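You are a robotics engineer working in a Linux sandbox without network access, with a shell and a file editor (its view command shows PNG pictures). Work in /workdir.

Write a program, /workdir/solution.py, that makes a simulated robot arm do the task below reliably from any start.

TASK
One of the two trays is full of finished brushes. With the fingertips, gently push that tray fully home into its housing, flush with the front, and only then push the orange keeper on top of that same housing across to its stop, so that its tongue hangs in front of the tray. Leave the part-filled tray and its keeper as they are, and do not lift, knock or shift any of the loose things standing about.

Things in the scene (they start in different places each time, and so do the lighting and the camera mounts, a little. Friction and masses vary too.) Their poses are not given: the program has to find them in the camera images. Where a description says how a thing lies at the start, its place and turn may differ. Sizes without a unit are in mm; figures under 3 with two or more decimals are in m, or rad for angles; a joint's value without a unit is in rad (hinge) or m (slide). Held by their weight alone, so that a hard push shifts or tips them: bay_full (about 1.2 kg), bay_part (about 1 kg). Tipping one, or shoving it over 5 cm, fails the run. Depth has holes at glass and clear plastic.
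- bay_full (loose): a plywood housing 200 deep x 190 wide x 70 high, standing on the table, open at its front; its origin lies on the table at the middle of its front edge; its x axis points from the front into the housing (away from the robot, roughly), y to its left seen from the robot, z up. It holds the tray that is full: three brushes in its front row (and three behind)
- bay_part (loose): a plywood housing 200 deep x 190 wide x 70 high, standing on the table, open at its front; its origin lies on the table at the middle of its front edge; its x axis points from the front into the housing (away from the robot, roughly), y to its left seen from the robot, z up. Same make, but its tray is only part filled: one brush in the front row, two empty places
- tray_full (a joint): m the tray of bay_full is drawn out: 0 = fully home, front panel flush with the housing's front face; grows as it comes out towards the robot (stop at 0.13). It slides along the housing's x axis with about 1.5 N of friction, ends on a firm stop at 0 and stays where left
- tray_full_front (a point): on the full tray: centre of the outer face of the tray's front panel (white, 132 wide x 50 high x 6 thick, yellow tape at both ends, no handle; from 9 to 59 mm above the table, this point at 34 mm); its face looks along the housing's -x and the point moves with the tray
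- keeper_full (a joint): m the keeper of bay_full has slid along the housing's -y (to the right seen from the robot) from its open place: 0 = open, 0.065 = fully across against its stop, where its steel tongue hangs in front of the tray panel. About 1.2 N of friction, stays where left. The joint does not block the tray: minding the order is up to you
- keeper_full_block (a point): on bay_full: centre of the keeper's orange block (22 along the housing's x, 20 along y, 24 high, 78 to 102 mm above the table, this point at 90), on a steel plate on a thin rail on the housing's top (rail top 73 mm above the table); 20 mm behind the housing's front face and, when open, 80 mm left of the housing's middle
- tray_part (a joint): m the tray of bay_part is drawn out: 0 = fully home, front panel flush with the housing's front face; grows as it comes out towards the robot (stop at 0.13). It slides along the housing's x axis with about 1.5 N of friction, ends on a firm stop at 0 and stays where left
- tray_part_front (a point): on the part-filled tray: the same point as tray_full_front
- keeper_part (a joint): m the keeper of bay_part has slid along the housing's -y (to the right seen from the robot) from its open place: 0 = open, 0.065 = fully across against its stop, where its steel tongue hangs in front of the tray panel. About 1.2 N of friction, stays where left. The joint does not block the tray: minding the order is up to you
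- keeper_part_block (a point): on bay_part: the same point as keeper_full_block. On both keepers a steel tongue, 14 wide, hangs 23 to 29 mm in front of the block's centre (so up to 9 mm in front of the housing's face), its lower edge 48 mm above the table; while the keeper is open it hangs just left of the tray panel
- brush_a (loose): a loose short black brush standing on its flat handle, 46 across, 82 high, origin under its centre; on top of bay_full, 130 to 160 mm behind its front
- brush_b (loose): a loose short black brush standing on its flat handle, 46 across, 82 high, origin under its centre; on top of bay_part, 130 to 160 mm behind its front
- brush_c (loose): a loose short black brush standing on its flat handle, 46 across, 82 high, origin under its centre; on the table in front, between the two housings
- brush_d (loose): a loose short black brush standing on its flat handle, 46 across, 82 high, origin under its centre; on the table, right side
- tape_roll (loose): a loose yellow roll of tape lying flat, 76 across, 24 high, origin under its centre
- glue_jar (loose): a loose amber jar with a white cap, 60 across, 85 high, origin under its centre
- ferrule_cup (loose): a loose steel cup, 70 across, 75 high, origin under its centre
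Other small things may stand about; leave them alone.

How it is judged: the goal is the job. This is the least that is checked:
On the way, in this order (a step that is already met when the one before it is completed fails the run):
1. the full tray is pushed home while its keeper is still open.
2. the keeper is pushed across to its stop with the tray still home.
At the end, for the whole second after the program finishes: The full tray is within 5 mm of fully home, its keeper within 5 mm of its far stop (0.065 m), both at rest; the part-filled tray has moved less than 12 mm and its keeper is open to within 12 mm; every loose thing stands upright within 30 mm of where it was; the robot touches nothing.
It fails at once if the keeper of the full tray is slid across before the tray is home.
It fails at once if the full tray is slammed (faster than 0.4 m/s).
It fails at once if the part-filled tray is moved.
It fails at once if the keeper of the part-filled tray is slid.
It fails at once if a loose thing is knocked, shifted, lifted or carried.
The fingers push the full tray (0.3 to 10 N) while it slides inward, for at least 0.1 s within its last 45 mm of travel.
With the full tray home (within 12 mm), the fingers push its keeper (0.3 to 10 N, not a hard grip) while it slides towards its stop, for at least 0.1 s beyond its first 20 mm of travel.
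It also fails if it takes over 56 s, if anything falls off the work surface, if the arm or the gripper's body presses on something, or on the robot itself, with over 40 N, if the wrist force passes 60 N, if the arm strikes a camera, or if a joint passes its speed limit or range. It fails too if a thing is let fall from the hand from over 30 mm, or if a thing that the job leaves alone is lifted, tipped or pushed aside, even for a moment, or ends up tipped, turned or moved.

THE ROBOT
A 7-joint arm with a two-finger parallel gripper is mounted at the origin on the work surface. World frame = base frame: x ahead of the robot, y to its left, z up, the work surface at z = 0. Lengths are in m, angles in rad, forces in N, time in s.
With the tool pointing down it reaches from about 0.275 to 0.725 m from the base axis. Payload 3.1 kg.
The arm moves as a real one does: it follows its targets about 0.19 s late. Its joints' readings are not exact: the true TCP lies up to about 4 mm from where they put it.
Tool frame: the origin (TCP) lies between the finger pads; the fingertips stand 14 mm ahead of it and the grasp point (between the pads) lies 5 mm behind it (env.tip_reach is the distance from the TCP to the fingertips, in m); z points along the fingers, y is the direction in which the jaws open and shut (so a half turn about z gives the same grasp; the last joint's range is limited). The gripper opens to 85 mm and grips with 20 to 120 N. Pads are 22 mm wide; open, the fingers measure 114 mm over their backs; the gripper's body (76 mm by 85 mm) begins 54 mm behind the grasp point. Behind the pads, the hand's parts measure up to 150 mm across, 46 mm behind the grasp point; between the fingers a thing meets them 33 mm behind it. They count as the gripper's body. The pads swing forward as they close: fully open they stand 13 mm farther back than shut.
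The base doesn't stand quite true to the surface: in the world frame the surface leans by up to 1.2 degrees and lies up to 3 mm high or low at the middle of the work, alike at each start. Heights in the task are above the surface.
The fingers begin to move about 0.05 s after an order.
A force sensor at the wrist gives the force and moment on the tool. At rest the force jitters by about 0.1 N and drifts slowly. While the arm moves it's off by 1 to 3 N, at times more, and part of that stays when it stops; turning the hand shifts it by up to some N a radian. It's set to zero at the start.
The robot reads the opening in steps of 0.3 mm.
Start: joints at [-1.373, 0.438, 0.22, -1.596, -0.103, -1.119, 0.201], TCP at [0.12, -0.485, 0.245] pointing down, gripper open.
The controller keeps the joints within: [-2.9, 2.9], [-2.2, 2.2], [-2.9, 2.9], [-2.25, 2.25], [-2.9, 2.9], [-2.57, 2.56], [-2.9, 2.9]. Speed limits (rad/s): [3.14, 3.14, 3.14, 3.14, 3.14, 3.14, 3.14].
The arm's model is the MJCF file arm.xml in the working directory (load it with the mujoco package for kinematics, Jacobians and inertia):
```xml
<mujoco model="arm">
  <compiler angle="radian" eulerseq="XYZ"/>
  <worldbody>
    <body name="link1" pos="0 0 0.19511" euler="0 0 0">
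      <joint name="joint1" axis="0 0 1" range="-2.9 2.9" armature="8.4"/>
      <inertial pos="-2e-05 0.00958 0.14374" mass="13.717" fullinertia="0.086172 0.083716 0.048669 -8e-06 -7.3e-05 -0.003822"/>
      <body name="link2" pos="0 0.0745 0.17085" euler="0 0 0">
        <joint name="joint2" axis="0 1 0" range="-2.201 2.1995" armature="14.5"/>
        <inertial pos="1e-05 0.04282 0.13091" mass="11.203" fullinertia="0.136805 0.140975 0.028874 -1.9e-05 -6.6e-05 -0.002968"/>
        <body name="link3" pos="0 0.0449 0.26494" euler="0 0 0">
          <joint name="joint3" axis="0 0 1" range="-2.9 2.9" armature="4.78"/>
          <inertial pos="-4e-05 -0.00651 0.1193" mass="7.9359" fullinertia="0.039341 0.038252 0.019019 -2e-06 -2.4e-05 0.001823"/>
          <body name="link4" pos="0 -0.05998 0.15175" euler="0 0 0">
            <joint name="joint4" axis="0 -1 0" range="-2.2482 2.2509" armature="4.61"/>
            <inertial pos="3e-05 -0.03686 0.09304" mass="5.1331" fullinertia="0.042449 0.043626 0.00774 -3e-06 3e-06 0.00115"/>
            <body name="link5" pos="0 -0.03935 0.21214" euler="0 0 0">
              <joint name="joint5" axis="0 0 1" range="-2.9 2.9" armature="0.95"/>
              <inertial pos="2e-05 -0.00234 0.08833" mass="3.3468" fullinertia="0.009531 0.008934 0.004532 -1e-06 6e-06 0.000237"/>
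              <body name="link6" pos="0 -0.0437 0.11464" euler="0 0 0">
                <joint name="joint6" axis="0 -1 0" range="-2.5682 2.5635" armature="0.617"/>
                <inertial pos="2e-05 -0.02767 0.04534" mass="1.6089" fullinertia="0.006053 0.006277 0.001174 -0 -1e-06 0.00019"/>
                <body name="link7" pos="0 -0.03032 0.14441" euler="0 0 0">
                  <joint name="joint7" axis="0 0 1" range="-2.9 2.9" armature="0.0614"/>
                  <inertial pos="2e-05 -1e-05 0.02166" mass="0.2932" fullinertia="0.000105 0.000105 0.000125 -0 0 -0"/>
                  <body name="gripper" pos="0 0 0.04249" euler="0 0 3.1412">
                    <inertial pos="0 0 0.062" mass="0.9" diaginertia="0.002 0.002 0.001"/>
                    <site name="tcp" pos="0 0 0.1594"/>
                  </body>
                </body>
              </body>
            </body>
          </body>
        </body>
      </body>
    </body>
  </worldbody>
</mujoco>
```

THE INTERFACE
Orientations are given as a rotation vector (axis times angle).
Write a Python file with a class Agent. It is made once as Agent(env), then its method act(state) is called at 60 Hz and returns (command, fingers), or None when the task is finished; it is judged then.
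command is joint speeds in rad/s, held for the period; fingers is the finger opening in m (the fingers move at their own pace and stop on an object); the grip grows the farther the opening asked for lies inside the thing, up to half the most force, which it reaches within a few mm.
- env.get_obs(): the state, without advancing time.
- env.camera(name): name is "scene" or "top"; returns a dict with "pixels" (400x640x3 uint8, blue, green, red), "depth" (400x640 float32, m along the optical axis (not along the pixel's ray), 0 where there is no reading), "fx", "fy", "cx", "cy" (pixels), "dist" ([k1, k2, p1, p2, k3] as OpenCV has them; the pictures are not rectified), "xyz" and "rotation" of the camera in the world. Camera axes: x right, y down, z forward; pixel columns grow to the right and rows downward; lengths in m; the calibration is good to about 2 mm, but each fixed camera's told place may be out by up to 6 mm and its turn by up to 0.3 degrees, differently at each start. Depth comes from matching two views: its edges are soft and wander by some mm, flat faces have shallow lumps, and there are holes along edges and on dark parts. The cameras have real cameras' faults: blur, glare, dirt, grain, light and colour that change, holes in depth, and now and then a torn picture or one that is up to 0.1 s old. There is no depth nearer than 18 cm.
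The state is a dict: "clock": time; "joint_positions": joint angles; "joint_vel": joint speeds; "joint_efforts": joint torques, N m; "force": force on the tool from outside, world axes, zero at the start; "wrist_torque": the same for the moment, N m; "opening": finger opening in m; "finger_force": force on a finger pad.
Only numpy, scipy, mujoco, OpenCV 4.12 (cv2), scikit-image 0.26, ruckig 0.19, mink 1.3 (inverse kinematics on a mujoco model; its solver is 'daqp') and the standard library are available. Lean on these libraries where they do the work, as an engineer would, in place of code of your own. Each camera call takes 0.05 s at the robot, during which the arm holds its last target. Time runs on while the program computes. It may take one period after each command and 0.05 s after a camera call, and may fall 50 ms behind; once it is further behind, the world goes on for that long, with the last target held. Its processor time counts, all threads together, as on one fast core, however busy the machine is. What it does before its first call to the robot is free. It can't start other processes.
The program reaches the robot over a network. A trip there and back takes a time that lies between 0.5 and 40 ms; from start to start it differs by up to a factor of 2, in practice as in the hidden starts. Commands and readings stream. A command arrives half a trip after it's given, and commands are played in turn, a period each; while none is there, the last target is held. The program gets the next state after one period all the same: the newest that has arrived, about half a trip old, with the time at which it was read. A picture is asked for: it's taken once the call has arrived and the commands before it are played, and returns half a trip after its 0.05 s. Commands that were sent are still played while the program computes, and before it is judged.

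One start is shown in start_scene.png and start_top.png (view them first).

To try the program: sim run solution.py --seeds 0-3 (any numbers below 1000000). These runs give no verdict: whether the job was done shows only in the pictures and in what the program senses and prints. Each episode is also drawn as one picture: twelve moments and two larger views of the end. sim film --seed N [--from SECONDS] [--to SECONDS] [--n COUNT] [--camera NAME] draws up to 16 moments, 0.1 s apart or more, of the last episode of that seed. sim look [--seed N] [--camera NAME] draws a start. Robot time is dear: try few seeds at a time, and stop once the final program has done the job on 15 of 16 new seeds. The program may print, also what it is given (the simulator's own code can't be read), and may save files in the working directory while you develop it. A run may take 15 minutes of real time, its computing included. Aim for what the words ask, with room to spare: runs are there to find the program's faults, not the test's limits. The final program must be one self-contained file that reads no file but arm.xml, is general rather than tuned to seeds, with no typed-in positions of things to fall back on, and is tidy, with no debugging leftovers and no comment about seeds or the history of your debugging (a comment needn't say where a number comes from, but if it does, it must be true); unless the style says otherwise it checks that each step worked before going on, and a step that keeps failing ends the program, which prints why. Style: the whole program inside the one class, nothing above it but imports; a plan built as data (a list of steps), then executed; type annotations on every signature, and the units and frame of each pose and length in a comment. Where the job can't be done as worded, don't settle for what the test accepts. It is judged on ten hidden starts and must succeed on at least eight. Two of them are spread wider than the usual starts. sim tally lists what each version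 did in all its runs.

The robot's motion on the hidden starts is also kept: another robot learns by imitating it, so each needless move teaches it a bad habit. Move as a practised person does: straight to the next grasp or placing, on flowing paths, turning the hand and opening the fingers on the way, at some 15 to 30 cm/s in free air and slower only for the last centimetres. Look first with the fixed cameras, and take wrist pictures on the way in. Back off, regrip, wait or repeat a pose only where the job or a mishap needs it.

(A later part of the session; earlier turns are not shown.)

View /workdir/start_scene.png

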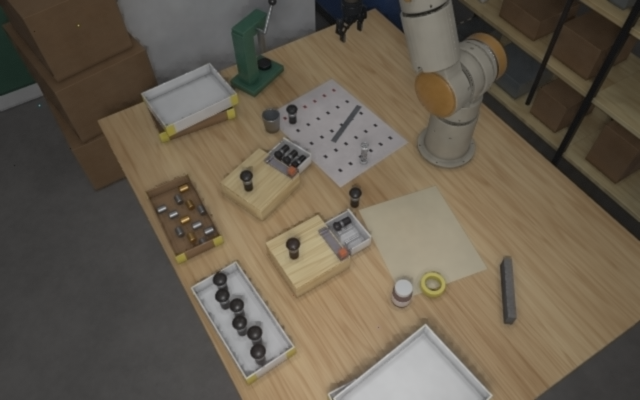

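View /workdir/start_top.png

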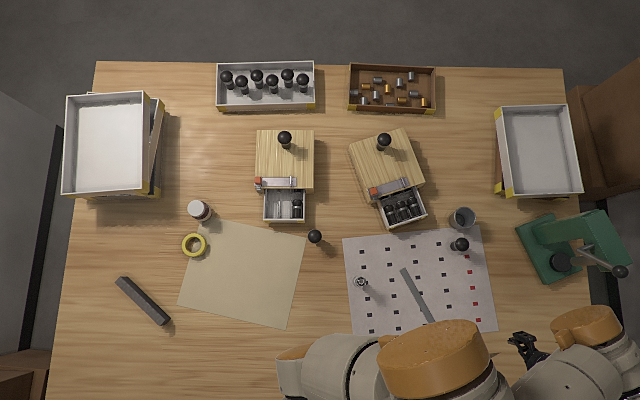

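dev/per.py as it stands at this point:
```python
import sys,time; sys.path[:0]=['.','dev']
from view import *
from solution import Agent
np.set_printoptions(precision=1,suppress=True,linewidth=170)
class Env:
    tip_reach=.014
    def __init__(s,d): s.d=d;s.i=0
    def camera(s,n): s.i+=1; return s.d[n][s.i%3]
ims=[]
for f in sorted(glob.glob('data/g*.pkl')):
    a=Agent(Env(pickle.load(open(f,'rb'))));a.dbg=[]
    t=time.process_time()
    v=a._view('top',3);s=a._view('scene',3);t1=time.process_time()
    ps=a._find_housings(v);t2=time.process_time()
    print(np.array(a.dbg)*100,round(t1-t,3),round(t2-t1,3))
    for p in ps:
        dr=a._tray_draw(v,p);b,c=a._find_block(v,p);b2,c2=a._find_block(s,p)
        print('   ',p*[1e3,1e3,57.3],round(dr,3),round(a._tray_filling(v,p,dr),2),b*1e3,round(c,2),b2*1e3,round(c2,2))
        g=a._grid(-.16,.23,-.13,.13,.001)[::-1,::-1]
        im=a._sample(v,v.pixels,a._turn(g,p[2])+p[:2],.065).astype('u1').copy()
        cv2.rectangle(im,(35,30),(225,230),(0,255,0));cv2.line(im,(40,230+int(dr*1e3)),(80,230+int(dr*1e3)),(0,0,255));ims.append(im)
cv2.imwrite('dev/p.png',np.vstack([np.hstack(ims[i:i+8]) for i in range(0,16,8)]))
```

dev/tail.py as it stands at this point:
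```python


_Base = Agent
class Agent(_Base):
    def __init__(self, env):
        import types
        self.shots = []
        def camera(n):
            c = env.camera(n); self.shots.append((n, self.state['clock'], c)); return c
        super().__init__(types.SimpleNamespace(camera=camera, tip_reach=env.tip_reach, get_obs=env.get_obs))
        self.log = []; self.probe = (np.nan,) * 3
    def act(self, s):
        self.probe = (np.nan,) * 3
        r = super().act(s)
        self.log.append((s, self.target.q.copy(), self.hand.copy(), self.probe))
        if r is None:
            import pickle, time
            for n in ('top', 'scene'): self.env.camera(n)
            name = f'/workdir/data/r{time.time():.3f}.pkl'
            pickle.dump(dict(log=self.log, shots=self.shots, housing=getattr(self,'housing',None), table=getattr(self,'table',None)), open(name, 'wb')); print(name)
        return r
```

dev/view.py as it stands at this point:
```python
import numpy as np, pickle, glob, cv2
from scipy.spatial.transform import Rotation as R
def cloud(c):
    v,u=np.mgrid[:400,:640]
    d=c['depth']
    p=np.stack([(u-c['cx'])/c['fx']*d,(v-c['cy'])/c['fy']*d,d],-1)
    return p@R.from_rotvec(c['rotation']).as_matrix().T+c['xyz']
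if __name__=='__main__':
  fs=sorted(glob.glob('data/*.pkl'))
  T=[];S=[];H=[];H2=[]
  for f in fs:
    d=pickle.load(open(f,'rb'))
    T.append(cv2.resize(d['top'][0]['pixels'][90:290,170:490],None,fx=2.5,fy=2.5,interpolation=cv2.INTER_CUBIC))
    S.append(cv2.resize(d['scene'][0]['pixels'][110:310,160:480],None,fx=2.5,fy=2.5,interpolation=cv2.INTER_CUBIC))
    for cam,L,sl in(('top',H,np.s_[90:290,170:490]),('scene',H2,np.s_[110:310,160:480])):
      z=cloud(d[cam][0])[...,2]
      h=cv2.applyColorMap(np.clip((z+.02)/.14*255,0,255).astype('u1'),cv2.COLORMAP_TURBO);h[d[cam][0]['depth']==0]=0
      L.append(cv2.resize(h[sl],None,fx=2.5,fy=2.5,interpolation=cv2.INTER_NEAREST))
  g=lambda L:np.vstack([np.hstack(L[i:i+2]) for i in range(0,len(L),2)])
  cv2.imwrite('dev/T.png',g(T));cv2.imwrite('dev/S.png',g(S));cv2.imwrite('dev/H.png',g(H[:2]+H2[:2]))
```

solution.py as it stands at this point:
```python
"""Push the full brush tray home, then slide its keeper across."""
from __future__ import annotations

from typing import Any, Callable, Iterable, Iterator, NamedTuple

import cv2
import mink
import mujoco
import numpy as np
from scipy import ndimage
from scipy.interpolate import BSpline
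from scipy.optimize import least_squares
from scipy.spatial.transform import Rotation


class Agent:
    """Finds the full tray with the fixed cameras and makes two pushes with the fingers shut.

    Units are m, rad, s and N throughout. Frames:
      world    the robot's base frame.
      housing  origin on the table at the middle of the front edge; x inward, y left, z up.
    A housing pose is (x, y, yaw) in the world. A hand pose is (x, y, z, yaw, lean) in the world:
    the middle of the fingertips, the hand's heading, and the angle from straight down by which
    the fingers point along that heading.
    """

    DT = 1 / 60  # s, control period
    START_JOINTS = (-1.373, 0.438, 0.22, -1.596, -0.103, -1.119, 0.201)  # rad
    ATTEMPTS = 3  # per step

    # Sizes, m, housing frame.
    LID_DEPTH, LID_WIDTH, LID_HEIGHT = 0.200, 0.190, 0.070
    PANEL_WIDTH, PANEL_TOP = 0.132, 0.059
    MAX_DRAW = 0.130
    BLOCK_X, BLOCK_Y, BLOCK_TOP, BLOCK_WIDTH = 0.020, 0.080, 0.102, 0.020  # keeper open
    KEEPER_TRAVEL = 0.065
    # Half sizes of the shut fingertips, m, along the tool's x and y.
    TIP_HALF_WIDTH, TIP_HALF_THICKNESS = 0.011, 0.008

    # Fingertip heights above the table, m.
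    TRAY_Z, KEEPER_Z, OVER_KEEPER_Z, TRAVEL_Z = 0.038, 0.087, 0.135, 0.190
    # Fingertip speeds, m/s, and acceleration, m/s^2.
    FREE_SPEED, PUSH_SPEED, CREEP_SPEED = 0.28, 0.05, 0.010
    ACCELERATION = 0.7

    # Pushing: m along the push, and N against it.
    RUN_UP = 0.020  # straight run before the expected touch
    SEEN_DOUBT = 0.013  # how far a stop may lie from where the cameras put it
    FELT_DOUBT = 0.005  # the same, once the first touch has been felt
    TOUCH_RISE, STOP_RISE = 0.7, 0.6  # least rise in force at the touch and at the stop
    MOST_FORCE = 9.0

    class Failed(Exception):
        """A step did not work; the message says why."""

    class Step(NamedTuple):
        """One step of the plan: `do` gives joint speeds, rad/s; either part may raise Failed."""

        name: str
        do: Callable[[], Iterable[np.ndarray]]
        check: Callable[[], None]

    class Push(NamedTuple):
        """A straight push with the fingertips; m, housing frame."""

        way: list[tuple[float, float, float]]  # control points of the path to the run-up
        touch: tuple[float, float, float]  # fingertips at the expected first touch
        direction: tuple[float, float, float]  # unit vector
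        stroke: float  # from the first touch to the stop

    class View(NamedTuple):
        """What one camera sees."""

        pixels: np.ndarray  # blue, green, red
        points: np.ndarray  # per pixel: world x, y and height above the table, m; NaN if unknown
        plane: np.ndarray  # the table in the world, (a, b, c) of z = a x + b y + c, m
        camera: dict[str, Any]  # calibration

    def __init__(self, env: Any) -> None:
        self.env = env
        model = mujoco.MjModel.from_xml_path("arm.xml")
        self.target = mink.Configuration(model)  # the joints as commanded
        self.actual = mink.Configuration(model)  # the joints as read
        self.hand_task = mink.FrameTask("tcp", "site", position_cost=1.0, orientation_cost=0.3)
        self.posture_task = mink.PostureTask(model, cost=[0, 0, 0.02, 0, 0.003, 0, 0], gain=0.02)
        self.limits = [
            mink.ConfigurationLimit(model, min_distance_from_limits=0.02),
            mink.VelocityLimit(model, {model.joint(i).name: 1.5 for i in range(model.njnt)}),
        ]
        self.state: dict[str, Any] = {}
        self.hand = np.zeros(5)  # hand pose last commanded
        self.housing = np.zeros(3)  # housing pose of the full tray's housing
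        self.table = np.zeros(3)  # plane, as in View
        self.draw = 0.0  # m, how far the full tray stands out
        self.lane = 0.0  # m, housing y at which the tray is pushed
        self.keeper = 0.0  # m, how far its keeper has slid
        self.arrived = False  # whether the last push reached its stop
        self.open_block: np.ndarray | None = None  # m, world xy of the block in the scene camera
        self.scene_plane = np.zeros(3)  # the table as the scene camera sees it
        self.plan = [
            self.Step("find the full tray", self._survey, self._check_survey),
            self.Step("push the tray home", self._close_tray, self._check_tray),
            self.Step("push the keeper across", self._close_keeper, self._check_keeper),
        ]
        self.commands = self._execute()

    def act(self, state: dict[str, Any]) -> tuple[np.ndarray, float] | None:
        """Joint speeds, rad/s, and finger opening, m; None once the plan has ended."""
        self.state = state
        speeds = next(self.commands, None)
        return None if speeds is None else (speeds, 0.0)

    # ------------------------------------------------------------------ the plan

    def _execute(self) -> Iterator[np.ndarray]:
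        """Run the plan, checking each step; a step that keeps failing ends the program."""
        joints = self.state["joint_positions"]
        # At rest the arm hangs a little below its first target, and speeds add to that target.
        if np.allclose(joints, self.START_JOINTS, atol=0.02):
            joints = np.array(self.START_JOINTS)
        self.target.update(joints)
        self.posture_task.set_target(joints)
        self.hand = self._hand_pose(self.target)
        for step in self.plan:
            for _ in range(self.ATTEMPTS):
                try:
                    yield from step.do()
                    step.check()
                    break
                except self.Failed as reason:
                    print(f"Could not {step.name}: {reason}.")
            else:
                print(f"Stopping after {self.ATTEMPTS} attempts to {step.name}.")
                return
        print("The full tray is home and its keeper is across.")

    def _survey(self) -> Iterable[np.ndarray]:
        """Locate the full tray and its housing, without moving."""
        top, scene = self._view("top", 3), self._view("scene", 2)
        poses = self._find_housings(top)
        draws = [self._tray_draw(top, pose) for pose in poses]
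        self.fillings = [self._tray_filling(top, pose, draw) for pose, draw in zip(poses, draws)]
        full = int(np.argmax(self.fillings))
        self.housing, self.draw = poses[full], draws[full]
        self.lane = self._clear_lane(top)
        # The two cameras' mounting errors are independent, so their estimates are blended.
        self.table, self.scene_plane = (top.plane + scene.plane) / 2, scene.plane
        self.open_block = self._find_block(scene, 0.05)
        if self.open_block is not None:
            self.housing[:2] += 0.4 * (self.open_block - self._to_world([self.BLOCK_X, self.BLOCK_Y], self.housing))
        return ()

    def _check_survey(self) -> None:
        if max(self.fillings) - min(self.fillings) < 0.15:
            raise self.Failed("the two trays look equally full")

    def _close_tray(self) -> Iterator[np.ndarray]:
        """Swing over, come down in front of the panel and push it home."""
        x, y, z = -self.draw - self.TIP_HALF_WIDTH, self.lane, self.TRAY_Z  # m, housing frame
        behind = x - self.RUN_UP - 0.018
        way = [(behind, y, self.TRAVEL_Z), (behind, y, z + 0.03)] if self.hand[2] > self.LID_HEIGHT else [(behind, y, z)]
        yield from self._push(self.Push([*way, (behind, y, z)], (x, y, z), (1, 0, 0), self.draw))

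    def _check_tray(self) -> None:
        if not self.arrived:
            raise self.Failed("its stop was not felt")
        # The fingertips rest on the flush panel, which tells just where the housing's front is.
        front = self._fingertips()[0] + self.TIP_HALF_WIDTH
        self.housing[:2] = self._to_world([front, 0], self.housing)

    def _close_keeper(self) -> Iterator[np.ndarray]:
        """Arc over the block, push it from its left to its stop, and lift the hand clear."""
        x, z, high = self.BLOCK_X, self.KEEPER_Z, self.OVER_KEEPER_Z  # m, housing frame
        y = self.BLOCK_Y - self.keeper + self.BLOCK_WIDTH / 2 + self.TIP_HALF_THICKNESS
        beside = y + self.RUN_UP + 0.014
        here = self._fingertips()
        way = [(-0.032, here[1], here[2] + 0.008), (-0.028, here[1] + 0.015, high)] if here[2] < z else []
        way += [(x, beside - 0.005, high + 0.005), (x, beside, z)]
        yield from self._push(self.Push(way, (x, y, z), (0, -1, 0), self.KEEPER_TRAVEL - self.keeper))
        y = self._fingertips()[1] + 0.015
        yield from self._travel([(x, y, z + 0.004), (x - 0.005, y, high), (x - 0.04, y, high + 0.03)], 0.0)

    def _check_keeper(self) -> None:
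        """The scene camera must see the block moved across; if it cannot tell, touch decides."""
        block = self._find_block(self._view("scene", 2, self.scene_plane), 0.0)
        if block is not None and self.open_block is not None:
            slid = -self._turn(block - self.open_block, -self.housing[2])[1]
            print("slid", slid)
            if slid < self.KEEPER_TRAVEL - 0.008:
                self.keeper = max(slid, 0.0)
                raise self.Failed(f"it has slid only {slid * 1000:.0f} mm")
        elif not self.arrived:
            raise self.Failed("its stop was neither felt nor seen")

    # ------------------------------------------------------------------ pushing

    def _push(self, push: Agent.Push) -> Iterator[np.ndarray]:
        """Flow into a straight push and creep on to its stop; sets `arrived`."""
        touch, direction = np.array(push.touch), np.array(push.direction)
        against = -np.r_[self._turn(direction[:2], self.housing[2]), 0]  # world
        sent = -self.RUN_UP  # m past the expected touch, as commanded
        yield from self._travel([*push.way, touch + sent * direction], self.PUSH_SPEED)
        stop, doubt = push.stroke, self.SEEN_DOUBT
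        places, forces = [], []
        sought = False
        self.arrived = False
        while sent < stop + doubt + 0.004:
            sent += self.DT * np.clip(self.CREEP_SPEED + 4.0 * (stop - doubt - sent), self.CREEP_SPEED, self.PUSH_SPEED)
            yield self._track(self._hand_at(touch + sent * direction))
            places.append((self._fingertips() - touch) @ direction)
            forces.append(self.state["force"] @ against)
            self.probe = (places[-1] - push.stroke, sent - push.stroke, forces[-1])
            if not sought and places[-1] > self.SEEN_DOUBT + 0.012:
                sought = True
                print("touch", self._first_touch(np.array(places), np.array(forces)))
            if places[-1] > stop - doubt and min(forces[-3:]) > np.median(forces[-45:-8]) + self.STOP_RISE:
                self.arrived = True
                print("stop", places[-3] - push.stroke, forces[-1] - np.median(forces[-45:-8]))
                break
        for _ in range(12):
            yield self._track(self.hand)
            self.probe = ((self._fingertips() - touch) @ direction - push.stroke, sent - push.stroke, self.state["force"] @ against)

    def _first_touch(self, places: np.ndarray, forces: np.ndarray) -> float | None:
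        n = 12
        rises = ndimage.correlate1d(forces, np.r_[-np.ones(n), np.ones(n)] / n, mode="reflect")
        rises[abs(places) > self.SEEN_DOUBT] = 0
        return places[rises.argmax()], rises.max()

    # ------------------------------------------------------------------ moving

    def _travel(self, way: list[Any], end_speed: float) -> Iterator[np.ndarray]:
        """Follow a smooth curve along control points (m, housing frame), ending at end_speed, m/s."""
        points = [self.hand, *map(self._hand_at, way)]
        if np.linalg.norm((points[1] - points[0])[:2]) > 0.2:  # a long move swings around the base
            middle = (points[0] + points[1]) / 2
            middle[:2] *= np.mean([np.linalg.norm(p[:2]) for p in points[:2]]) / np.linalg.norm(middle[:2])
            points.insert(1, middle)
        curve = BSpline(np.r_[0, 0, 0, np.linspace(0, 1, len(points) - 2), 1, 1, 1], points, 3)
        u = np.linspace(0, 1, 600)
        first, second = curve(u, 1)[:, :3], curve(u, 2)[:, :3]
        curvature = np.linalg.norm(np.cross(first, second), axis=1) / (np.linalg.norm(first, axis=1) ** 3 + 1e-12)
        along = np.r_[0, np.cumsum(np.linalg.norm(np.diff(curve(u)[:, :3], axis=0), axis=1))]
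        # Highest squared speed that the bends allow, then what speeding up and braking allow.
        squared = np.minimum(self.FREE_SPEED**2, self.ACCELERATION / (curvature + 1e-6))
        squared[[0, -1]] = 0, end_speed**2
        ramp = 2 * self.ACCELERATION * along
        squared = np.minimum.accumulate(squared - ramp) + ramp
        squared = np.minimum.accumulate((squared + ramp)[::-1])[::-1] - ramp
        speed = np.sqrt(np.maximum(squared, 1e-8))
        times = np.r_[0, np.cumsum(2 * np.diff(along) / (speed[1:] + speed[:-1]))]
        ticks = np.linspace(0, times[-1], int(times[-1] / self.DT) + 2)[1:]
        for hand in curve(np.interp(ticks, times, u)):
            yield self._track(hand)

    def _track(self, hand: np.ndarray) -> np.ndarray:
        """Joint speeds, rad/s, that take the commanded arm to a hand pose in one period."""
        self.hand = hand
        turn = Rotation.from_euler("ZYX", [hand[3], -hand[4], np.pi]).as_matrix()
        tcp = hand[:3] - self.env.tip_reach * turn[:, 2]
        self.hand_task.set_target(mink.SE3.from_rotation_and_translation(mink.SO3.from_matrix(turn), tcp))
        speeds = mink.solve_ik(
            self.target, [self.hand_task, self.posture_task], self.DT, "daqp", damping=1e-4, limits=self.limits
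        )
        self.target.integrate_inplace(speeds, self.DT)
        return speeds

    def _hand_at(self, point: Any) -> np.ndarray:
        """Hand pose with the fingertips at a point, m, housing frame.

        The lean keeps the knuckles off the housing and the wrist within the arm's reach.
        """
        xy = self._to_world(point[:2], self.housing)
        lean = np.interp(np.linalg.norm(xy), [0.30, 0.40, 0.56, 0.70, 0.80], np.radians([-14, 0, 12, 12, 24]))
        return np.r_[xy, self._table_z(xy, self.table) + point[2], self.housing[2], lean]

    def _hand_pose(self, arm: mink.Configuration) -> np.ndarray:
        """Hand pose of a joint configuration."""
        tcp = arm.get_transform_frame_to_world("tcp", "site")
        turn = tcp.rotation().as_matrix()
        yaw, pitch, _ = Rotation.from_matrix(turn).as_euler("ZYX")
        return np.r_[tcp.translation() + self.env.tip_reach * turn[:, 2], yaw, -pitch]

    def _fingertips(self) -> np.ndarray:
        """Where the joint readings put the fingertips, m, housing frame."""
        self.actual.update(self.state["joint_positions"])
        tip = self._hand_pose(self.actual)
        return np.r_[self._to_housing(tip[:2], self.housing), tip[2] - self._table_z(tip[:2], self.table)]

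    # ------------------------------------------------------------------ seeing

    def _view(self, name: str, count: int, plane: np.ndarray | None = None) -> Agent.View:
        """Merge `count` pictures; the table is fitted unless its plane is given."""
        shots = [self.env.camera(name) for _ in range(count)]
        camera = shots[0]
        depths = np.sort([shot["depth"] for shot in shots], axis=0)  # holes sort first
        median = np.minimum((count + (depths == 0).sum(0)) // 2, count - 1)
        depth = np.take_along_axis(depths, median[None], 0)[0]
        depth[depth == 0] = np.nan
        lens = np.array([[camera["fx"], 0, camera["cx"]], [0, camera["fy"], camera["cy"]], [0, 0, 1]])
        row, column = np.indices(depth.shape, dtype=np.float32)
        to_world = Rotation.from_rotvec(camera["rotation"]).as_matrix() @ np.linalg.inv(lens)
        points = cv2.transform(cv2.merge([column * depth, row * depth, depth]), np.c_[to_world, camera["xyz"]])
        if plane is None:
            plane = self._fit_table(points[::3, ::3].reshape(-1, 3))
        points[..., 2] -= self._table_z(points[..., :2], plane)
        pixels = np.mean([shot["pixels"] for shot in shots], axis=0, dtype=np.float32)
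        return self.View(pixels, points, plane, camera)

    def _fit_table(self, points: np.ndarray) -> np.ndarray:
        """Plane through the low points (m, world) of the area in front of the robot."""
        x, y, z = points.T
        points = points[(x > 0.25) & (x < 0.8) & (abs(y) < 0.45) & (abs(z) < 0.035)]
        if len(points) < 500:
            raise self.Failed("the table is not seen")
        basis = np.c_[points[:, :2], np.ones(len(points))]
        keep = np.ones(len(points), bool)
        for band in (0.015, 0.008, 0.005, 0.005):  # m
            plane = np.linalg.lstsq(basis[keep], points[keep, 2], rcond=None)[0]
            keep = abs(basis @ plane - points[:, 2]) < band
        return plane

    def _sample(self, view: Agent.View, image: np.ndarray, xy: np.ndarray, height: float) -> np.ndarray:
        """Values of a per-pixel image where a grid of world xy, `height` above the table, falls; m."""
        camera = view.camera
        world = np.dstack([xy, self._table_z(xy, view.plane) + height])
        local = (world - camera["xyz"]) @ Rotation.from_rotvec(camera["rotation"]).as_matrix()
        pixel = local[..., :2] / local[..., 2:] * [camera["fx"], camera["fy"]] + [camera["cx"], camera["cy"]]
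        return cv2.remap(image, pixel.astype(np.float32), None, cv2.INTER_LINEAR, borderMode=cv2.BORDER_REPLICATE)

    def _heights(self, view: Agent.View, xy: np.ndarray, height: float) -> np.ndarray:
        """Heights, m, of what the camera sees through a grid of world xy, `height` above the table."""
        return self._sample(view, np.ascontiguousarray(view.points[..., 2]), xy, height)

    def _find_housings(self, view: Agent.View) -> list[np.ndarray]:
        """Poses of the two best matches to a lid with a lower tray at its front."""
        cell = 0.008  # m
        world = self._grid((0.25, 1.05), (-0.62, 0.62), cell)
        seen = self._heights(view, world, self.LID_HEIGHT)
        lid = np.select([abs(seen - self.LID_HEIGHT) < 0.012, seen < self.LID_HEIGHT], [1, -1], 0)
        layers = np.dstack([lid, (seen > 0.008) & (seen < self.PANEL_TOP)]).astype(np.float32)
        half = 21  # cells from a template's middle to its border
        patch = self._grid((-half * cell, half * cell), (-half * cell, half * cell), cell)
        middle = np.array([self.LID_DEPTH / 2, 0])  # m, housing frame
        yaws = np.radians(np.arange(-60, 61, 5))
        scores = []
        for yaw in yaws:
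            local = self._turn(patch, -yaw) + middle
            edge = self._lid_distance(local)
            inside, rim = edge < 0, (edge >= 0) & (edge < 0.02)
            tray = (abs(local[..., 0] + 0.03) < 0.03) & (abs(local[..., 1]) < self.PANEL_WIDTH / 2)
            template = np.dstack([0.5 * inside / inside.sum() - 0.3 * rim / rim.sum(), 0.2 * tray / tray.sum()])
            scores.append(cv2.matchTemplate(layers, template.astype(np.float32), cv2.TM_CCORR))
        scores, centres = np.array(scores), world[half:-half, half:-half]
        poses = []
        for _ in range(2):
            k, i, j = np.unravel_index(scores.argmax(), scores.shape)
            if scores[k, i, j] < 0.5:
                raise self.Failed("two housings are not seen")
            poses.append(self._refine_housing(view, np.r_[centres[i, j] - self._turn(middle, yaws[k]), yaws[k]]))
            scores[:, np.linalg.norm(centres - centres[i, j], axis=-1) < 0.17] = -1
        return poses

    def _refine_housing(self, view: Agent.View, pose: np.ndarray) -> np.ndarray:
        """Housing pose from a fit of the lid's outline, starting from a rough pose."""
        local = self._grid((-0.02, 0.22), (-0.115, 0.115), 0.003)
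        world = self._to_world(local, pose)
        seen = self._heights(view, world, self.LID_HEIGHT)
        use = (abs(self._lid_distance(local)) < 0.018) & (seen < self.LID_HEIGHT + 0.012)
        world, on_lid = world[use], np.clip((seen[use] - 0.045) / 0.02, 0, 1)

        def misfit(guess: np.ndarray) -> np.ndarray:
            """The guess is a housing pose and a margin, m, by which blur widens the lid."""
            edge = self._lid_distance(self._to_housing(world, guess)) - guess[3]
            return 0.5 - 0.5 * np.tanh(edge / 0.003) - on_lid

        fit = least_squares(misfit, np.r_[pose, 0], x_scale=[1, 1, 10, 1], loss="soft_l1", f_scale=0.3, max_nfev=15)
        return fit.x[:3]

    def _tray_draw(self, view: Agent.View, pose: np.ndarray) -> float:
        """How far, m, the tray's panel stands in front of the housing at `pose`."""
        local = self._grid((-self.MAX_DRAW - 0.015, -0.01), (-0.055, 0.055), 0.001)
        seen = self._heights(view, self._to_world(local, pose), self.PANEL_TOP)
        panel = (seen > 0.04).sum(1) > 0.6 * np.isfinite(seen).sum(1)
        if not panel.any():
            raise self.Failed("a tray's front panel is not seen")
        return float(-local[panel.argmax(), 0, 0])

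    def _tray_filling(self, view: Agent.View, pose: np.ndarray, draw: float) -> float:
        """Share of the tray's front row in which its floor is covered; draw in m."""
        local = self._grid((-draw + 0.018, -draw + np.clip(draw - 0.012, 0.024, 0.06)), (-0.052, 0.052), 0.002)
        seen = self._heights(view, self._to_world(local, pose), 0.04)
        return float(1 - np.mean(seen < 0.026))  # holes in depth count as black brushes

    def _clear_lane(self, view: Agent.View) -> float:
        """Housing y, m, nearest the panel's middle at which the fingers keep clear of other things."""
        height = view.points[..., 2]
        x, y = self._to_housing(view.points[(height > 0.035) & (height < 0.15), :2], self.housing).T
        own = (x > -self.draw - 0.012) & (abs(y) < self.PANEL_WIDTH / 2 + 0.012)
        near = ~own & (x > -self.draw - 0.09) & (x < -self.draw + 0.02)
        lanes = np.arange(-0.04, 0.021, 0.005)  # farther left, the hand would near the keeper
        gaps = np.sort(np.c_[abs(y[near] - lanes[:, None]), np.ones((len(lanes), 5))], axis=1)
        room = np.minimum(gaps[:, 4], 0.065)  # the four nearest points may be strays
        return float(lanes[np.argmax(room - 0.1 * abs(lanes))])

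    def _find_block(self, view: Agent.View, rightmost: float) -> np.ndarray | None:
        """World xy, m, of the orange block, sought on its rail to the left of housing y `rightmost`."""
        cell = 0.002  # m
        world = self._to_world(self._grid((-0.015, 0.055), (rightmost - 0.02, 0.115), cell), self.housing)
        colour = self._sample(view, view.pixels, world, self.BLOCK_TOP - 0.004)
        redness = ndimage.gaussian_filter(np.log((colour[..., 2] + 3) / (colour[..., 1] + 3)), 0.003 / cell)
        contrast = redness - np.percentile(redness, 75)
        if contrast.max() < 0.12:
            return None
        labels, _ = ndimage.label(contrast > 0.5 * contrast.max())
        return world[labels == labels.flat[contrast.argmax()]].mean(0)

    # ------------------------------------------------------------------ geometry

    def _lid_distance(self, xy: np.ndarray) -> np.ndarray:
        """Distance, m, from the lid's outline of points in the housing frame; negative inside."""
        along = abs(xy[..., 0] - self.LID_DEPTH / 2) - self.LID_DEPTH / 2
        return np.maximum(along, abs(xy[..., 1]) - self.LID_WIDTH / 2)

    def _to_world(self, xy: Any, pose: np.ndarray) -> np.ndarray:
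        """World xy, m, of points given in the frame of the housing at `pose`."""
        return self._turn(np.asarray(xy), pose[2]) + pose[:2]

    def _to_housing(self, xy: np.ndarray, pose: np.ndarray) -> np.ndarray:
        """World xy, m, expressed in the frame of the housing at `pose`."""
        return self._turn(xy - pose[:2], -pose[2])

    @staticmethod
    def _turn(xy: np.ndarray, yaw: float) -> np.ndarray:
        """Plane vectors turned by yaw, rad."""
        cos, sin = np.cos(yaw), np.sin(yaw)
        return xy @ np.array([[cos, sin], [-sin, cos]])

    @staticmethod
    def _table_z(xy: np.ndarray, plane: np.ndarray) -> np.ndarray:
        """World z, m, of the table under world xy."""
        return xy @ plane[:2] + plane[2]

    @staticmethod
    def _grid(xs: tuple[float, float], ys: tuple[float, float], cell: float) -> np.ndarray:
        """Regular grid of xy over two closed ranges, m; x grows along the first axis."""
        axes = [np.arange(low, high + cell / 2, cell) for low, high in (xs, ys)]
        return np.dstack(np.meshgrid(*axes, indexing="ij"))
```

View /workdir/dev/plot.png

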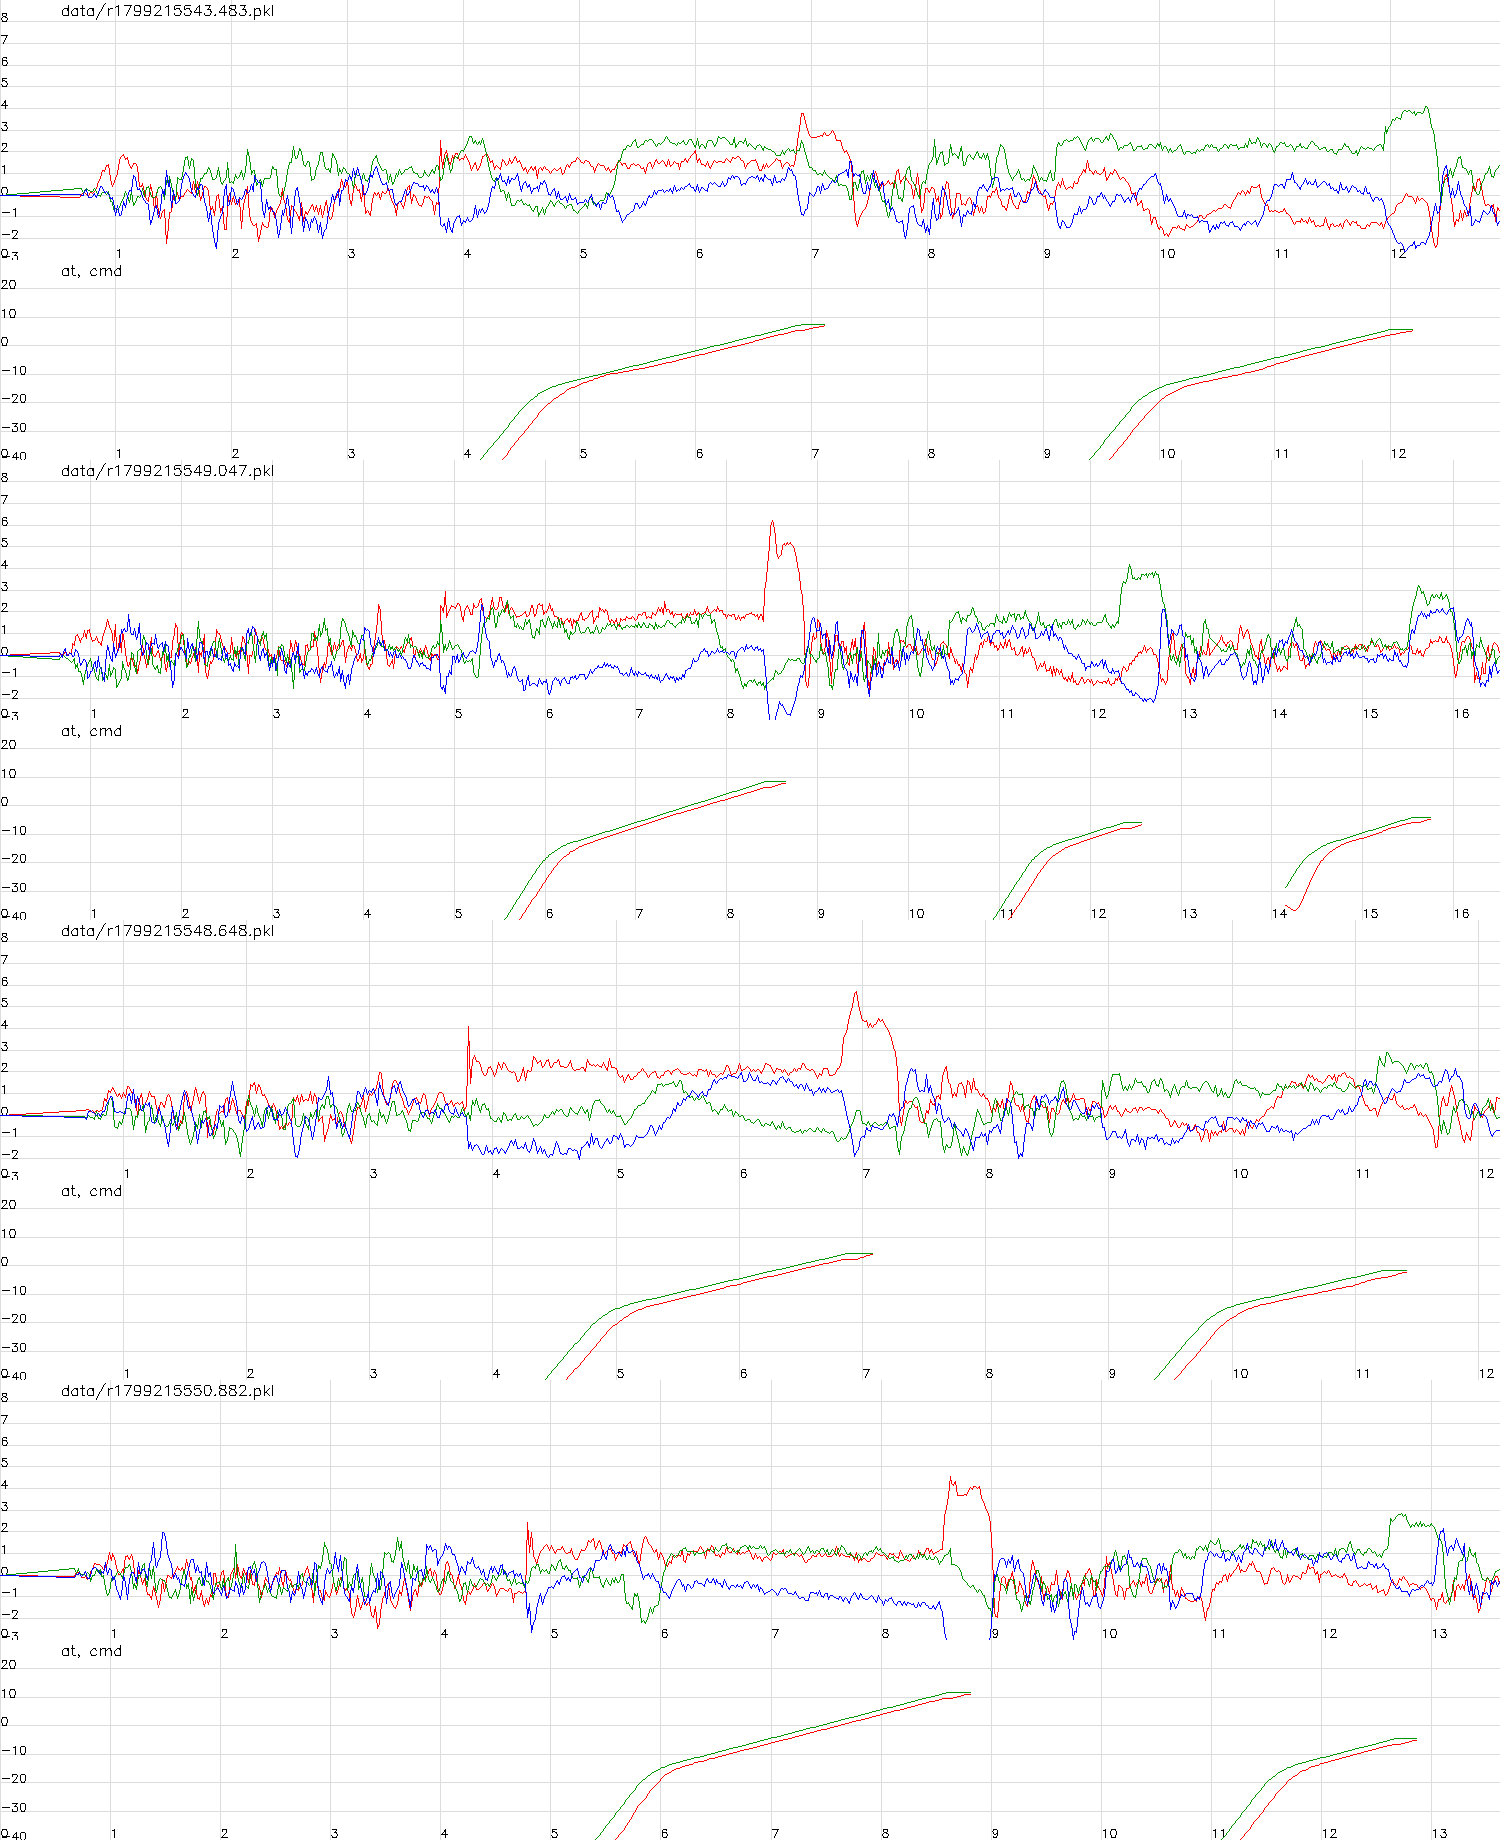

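```bash
cd /workdir; cat > dev/ends.py <<'E'
import sys;sys.path[:0]=['.','dev']
import pickle,numpy as np,cv2,types
from solution import Agent
ims=[]
for f in sys.argv[1:]:
    d=pickle.load(open(f,'rb'));row=[]
    sc=[c for n,t,c in d['shots'] if n=='scene']
    for c in(sc[0],sc[-1]):
        a=Agent(types.SimpleNamespace(tip_reach=.014,camera=lambda n:c));a.housing=d['housing']
        v=a._view('scene',1)
        g=a._grid((-.16,.24),(-.15,.15),.001)[::-1,::-1]
        im=a._sample(v,v.pixels,a._to_world(g,a.housing),.07);im=np.clip(im*170/np.percentile(im,70),0,255).astype('u1');row.append(im)
    cv2.putText(row[0],f[-11:-4],(5,15),0,.5,(255,0,0))
    ims.append(np.hstack(row))
    L=d['log'];P=np.array([l[3] for l in L]);i=np.where(np.isfinite(P[:,0]))[0];j=i[np.argmax(np.diff(i)>1)]
    print(f,'lean',np.degrees([L[i[0]+25][2][4],L[j][2][4]]).round(1),'maxq4',min(l[1][3] for l in L).round(2),'q6',max(l[1][5] for l in L).round(2))
while len(ims)%3: ims.append(ims[0]*0)
cv2.imwrite('dev/ends.png',np.vstack([np.hstack(ims[i:i+3]) for i in range(0,len(ims),3)]))
E
python dev/ends.py $(grep -o 'data/r.*pkl' dev/out.txt)
```

View /workdir/dev/ends.png

```text
data/r1799215543.483.pkl lean [4.5 9.3] maxq4 -2.11 q6 -0.41
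data/r1799215549.047.pkl lean [10. 12.] maxq4 -2.02 q6 -0.33
data/r1799215548.648.pkl lean [12. 12.] maxq4 -1.74 q6 -0.53
data/r1799215550.882.pkl lean [ 7.9 12. ] maxq4 -2.07 q6 -0.32
data/r1799215582.188.pkl lean [1.7 9.2] maxq4 -2.18 q6 -0.38
data/r1799215586.804.pkl lean [ 8.5 12. ] maxq4 -2.02 q6 -0.44
```

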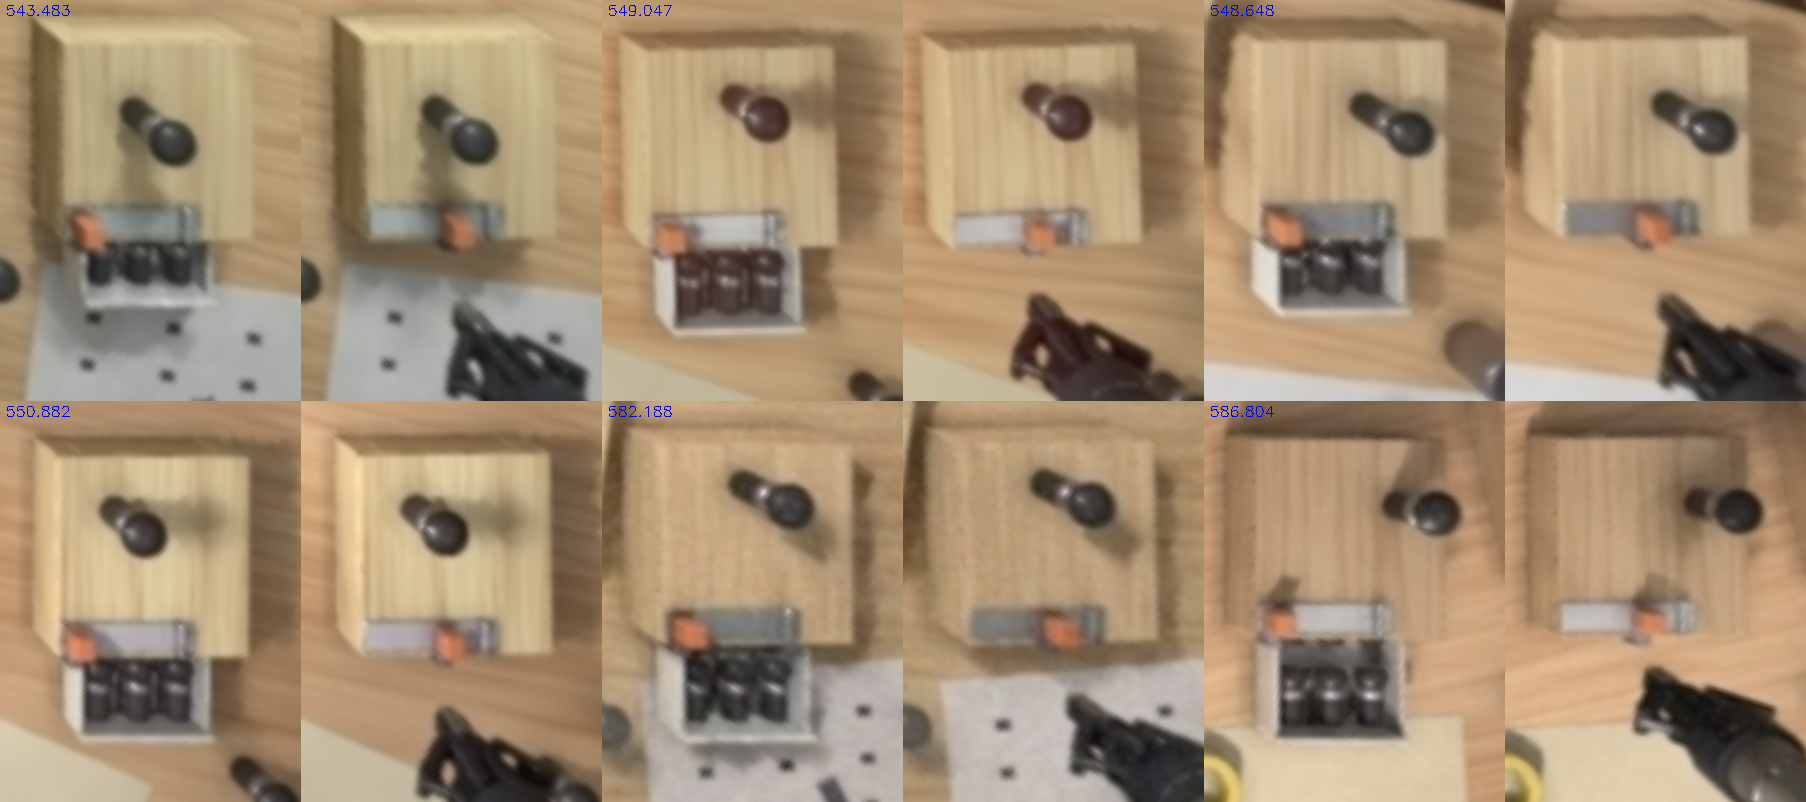

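```bash
cd /workdir; python - <<'E'
s=open('solution.py').read()
def rep(a,b):
    global s
    assert s.count(a)==1,a
    s=s.replace(a,b)
i=s.index('    def _push(self');j=s.index('    # ------------------------------------------------------------------ moving')
s=s[:i]+'''    def _push(self, push: Agent.Push) -> Iterator[np.ndarray]:
        """Flow into a straight push and creep on to its stop; sets `arrived`.

        The housing slides at little more than the sliding force, so the stop shows only as a
        small rise. The first touch tells where to expect it, and how far to go without it.
        """
        touch, direction = np.array(push.touch), np.array(push.direction)
        against = -np.r_[self._turn(direction[:2], self.housing[2]), 0]  # unit vector, world
        sent = -self.RUN_UP  # m past the expected touch, as commanded
        yield from self._travel([*push.way, touch + sent * direction], self.PUSH_SPEED)

        stop, doubt = push.stroke, self.SEEN_DOUBT  # m past the expected touch, and give or take
        places: list[float] = []  # m past the expected touch, as read
        forces: list[float] = []  # N against the push
        sought, free_force = False, np.inf  # N, the reading before the touch, once that is felt
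        pressed = 0  # periods for which the force has stayed raised
        while pressed < self.CONFIRM_PERIODS and sent < stop + doubt + self.OVERRUN:
            if pressed < 2:
                easing = self.CREEP_SPEED + self.EASING * (stop - doubt - sent)
                sent += self.DT * np.clip(easing, self.CREEP_SPEED, self.PUSH_SPEED)
            yield self._track(self._hand_at(touch + sent * direction))
            places.append((self._fingertips() - touch) @ direction)
            forces.append(self.state["force"] @ against)
            if not sought and places[-1] > self.SEEN_DOUBT + 0.010:
                sought = True
                if felt := self._first_touch(np.array(places), np.array(forces)):
                    stop, doubt, free_force = felt[0] + push.stroke, push.slack, felt[1]
            if places[-1] > stop - doubt and len(forces) > 20:
                raised = np.mean(forces[-3:]) > np.median(forces[-50:-14]) + self.FORCE_RISE
                pressed = pressed + 1 if raised else 0
        still_touching = np.mean(forces[-10:]) > free_force + self.FORCE_RISE
        self.arrived = pressed >= self.CONFIRM_PERIODS or still_touching

    def _first_touch(self, places: np.ndarray, forces: np.ndarray) -> tuple[float, float] | None:
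        """Place, m, of the clearest rise in force near the expected touch, and the force, N, before it."""
        span = 12  # periods compared on either side
        rises = ndimage.correlate1d(forces, np.repeat([-1, 1], span) / span)
        rises[abs(places) > self.SEEN_DOUBT + 0.003] = 0
        best = int(rises.argmax())
        if rises[best] < self.FORCE_RISE:
            return None
        return places[best], float(np.mean(forces[max(best - span, 0) : max(best, 1)]))

'''+s[j:]
rep('''    # Pushing: m along the push, and N against it.
    RUN_UP = 0.020  # straight run before the expected touch
    SEEN_DOUBT = 0.013  # how far a stop may lie from where the cameras put it
    FELT_DOUBT = 0.005  # the same, once the first touch has been felt
    TOUCH_RISE, STOP_RISE = 0.7, 0.6  # least rise in force at the touch and at the stop
    MOST_FORCE = 9.0
''','''    # Pushing.
    RUN_UP = 0.020  # m, straight run before the expected touch
    SEEN_DOUBT = 0.013  # m, how far a face may lie from where the cameras put it
    OVERRUN = 0.005  # m, how far a push goes beyond the last likely place of its stop
    EASING = 5.0  # 1/s, speed shed per distance when slowing to a creep
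    FORCE_RISE = 0.6  # N, least rise that counts as a touch or a stop
    CONFIRM_PERIODS = 12  # for which the rise must last at a stop
    COLLISION_FORCE = 20.0  # N
''')
rep("0.011, 0.008","0.011, 0.012")
rep("0.28, 0.05, 0.010","0.28, 0.055, 0.010")
rep('''to the stop

    class View''','''to the stop
        slack: float  # by how much the stroke may be wrong

    class View''')
rep('''        way = [(behind, y, self.TRAVEL_Z), (behind, y, z + 0.03)] if self.hand[2] > self.LID_HEIGHT else [(behind, y, z)]
        yield from self._push(self.Push([*way, (behind, y, z)], (x, y, z), (1, 0, 0), self.draw))
''','''        from_above = self._fingertips()[2] > self.LID_HEIGHT
        way = [(behind, y, self.TRAVEL_Z), (behind, y, z + 0.03)] if from_above else [(behind, y, z + 0.01)]
        yield from self._push(self.Push([*way, (behind, y, z)], (x, y, z), (1, 0, 0), self.draw, 0.005))
        # The fingertips rest on the flush panel, which tells just where the housing's front is.
        self.housing[:2] = self._to_world([self._fingertips()[0] + self.TIP_HALF_WIDTH, 0], self.housing)
        self.draw = 0.0
''')
rep('''        if not self.arrived:
            raise self.Failed("its stop was not felt")
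        # The fingertips rest on the flush panel, which tells just where the housing's front is.
        front = self._fingertips()[0] + self.TIP_HALF_WIDTH
        self.housing[:2] = self._to_world([front, 0], self.housing)
''','''        """Touch must have shown the tray to be at its stop."""
        if not self.arrived:
            raise self.Failed("its stop was not felt")
''')
rep('''    def _check_survey(self) -> None:
''','''    def _check_survey(self) -> None:
        """One tray must be clearly the fuller."""
''')
rep("self.KEEPER_TRAVEL - self.keeper))","self.KEEPER_TRAVEL - self.keeper, 0.003))")
rep("if here[2] < z else []","if here[2] < self.LID_HEIGHT else []")
i=s.index('    def _check_keeper');j=s.index('    # ------------------------------------------------------------------ pushing')
s=s[:i]+'''    def _check_keeper(self) -> None:
        """Touch must have shown the stop, and the scene camera must not see the block well short."""
        block = self._find_block(self._view("scene", 2, self.scene_plane), (-0.015, 0.115))
        if block is not None and self.open_block is not None:
            self.keeper = max(-self._turn(block - self.open_block, -self.housing[2])[1], 0.0)
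            if self.keeper < self.KEEPER_TRAVEL - 0.012:
                raise self.Failed(f"it has slid only {self.keeper * 1000:.0f} mm")
        if not self.arrived:
            raise self.Failed("its stop was not felt")

'''+s[j:]
rep('''        self.open_block = self._find_block(scene, 0.05)
        if self.open_block is not None:
            self.housing[:2] += 0.4 * (self.open_block - self._to_world([self.BLOCK_X, self.BLOCK_Y], self.housing))
''','''        self.open_block = self._find_block(scene, (0.045, 0.115))
        if self.open_block is not None:
            shift = self.open_block - self._to_world([self.BLOCK_X, self.BLOCK_Y], self.housing)  # m, world
            self.housing[:2] += 0.4 * np.clip(shift, -0.018, 0.018)
''')
rep('''rightmost: float) -> np.ndarray | None:
        """World xy, m, of the orange block, sought on its rail to the left of housing y `rightmost`."""''','''ys: tuple[float, float]) -> np.ndarray | None:
        """World xy, m, of the orange block, sought along its rail over a range of housing y."""''')
rep("(rightmost - 0.02, 0.115)","ys")
rep('''        redness = ndimage.gaussian_filter(np.log((colour[..., 2] + 3) / (colour[..., 1] + 3)), 0.003 / cell)
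''','''        _, green, red = cv2.split(colour + 0.5 * np.median(colour) + 1)  # the lift mutes tinted blacks
        redness = ndimage.gaussian_filter(np.log(red / green), 0.003 / cell)
''')
rep("contrast.max() < 0.12","contrast.max() < 0.09")
rep("(x < -self.draw + 0.02)","(x < -0.025)")
rep('''        self.hand = hand
''','''        if np.linalg.norm(self.state["force"]) > self.COLLISION_FORCE:
            raise self.Failed("the hand has run into something")
        self.hand = hand
''')
rep('''        self.draw = 0.0  # m, how far the full tray stands out
''','''        self.fillings: list[float] = []  # how full each tray looks, 0 to 1
        self.draw = 0.0  # m, how far the full tray stands out
''')
rep('''        row, column = np.indices(depth.shape, dtype=np.float32)
''','''        pixels = np.mean([shot["pixels"] for shot in shots], axis=0, dtype=np.float32)
        if np.any(camera["dist"]):
            maps = cv2.initUndistortRectifyMap(lens, camera["dist"], None, lens, depth.shape[::-1], cv2.CV_32FC1)
            depth = cv2.remap(depth, *maps, cv2.INTER_NEAREST, borderValue=np.nan)
            pixels = cv2.remap(pixels, *maps, cv2.INTER_LINEAR)
        row, column = np.indices(depth.shape, dtype=np.float32)
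''')
rep('''plane)
        pixels = np.mean([shot["pixels"] for shot in shots], axis=0, dtype=np.float32)
        return''','''plane)
        return''')
open('solution.py','w').write(s)
E
cat > dev/tail.py <<'E'


_Base = Agent
class Agent(_Base):
    def __init__(self, env):
        import types
        self.shots = []
        def camera(n):
            c = env.camera(n); self.shots.append((n, self.state['clock'], c)); return c
        super().__init__(types.SimpleNamespace(camera=camera, tip_reach=env.tip_reach, get_obs=env.get_obs))
        self.log = []; self.probe = (np.nan,) * 3
    def _push(self, push):
        g = super()._push(push); v = {}
        for c in g:
            v = dict(g.gi_frame.f_locals)
            if v.get('places'): self.probe = (v['places'][-1] - v['stop'], v['sent'] - v['stop'], v['forces'][-1])
            yield c
        F = v['forces']; P = v['places']
        print(f"stroke {push.stroke*1e3:.0f} touch {(v['stop']-push.stroke)*1e3:.1f} doubt {v['doubt']} stop-vs-pred {(P[-12]-v['stop'])*1e3:.1f} over {(v['sent']-P[-12])*1e3:.1f} pressed {v['pressed']} slide {np.median(F[-50:-14])-v['free_force']:.1f} rise {np.mean(F[-8:])-np.median(F[-50:-14]):.1f} arrived {self.arrived}")
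    def _check_survey(self):
        print('housing', self.housing.round(3), 'fill', np.round(self.fillings, 2), 'lane', round(self.lane, 3), 'block', self.open_block is not None); super()._check_survey()
    def _check_keeper(self):
        super()._check_keeper(); print('slid', round(self.keeper * 1e3, 1))
    def act(self, s):
        self.probe = (np.nan,) * 3
        r = super().act(s)
        self.log.append((s, self.target.q.copy(), self.hand.copy(), self.probe))
        if r is None:
            import pickle, time
            for n in ('top', 'scene'): self.env.camera(n)
            name = f'/workdir/data/r{time.time():.3f}.pkl'
            pickle.dump(dict(log=self.log, shots=self.shots, housing=self.housing, table=self.table), open(name, 'wb')); print(name)
        return r
E
cat > dev/per.py <<'E'
import sys,glob,pickle,types;sys.path[:0]=['.','dev']
import numpy as np
from solution import Agent
np.set_printoptions(precision=1,suppress=True,linewidth=170)
for f in sorted(glob.glob('data/*.pkl')):
    d=pickle.load(open(f,'rb'))
    sh={n:[c for m,t,c in d['shots'] if m==n] for n in('top','scene')} if 'shots' in d else d
    q={n:list(sh[n]) for n in('top','scene')}
    a=Agent(types.SimpleNamespace(tip_reach=.014,camera=lambda n:q[n].pop(0)));a._survey()
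    o=[f[-11:],a.housing*[1e3,1e3,57.3],round(a.draw,3),round(a.lane,3),np.array(a.fillings)*100,None if a.open_block is None else (a._to_housing(a.open_block,a.housing)-[.02,.08])/.6*1e3]
    if 'shots' in d:
        q['scene']=sh['scene'][-1:];b=a._find_block(a._view('scene',1,a.scene_plane),(-.015,.115));o+=[None if b is None else a._turn(b-a.open_block,-a.housing[2])*1e3]
    print(*o)
E
python dev/per.py
```

```text
813.083.pkl [619.4 148.8   8.6] 0.092 -0.0 [75.8 23.8] [-7.8 10. ]
813.591.pkl [ 638.7 -216.8   13.6] 0.081 -0.0 [23.4 78.4] [8.2 5.7]
813.680.pkl [ 516.9 -108.2   14.4] 0.069 -0.0 [28.9 75.5] [14.6 -6.5]
813.867.pkl [520.3 215.9 -11.6] 0.087 -0.0 [22.7 82. ] [-11.    2.2]
826.842.pkl [ 509.9 -126.5    2.1] 0.099 -0.0 [77.3 27.4] [ 7.9 -2.4]
827.910.pkl [590.3 130.   12.4] 0.09 -0.0 [73.6 26.2] [-4.8 -1.1]
828.098.pkl [572.  191.5 -14.4] 0.104 -0.0 [80.3 25.7] [13.3 12. ]
830.902.pkl [608.2 -83.8 -18. ] 0.084 -0.04 [25.2 74.9] [-8.3  3.6]
254.244.pkl [619.1 148.9   8.2] 0.092 -0.0 [24.3 76.1] [-8.8  9.1] [  8.9 -89.7]
254.256.pkl [520.8 216.2 -11.7] 0.087 -0.0 [82.2 23.2] [-11.4   3.4] [  2.1 -84.9]
256.614.pkl [ 516.9 -108.2   14.4] 0.069 -0.0 [77.5 28.8] [14.2 -6.6] [ 17.  -35.9]
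543.483.pkl [ 516.9 -108.2   14.4] 0.069 -0.0 [77.5 28.8] [14.2 -6.6] [ -0.9 -69.3]
548.648.pkl [ 638.9 -216.8   13.6] 0.081 -0.0 [23.3 79.5] [8.4 5.8] [  1.4 -67.2]
549.047.pkl [619.1 148.9   8.2] 0.092 -0.0 [24.3 76.1] [-8.8  9.1] [  4.3 -66.2]
550.882.pkl [589.9 129.8  12.2] 0.09 -0.0 [74.6 25.9] [-5.1 -1.1] [  0.7 -68.9]
582.188.pkl [ 509.9 -126.5    2.1] 0.099 -0.0 [77.3 27.4] [ 7.9 -2.4] [  0.4 -69.8]
586.804.pkl [572.  191.5 -14.4] 0.104 -0.0 [80.3 25.7] [13.3 12. ] [ -0.8 -68.3]
```

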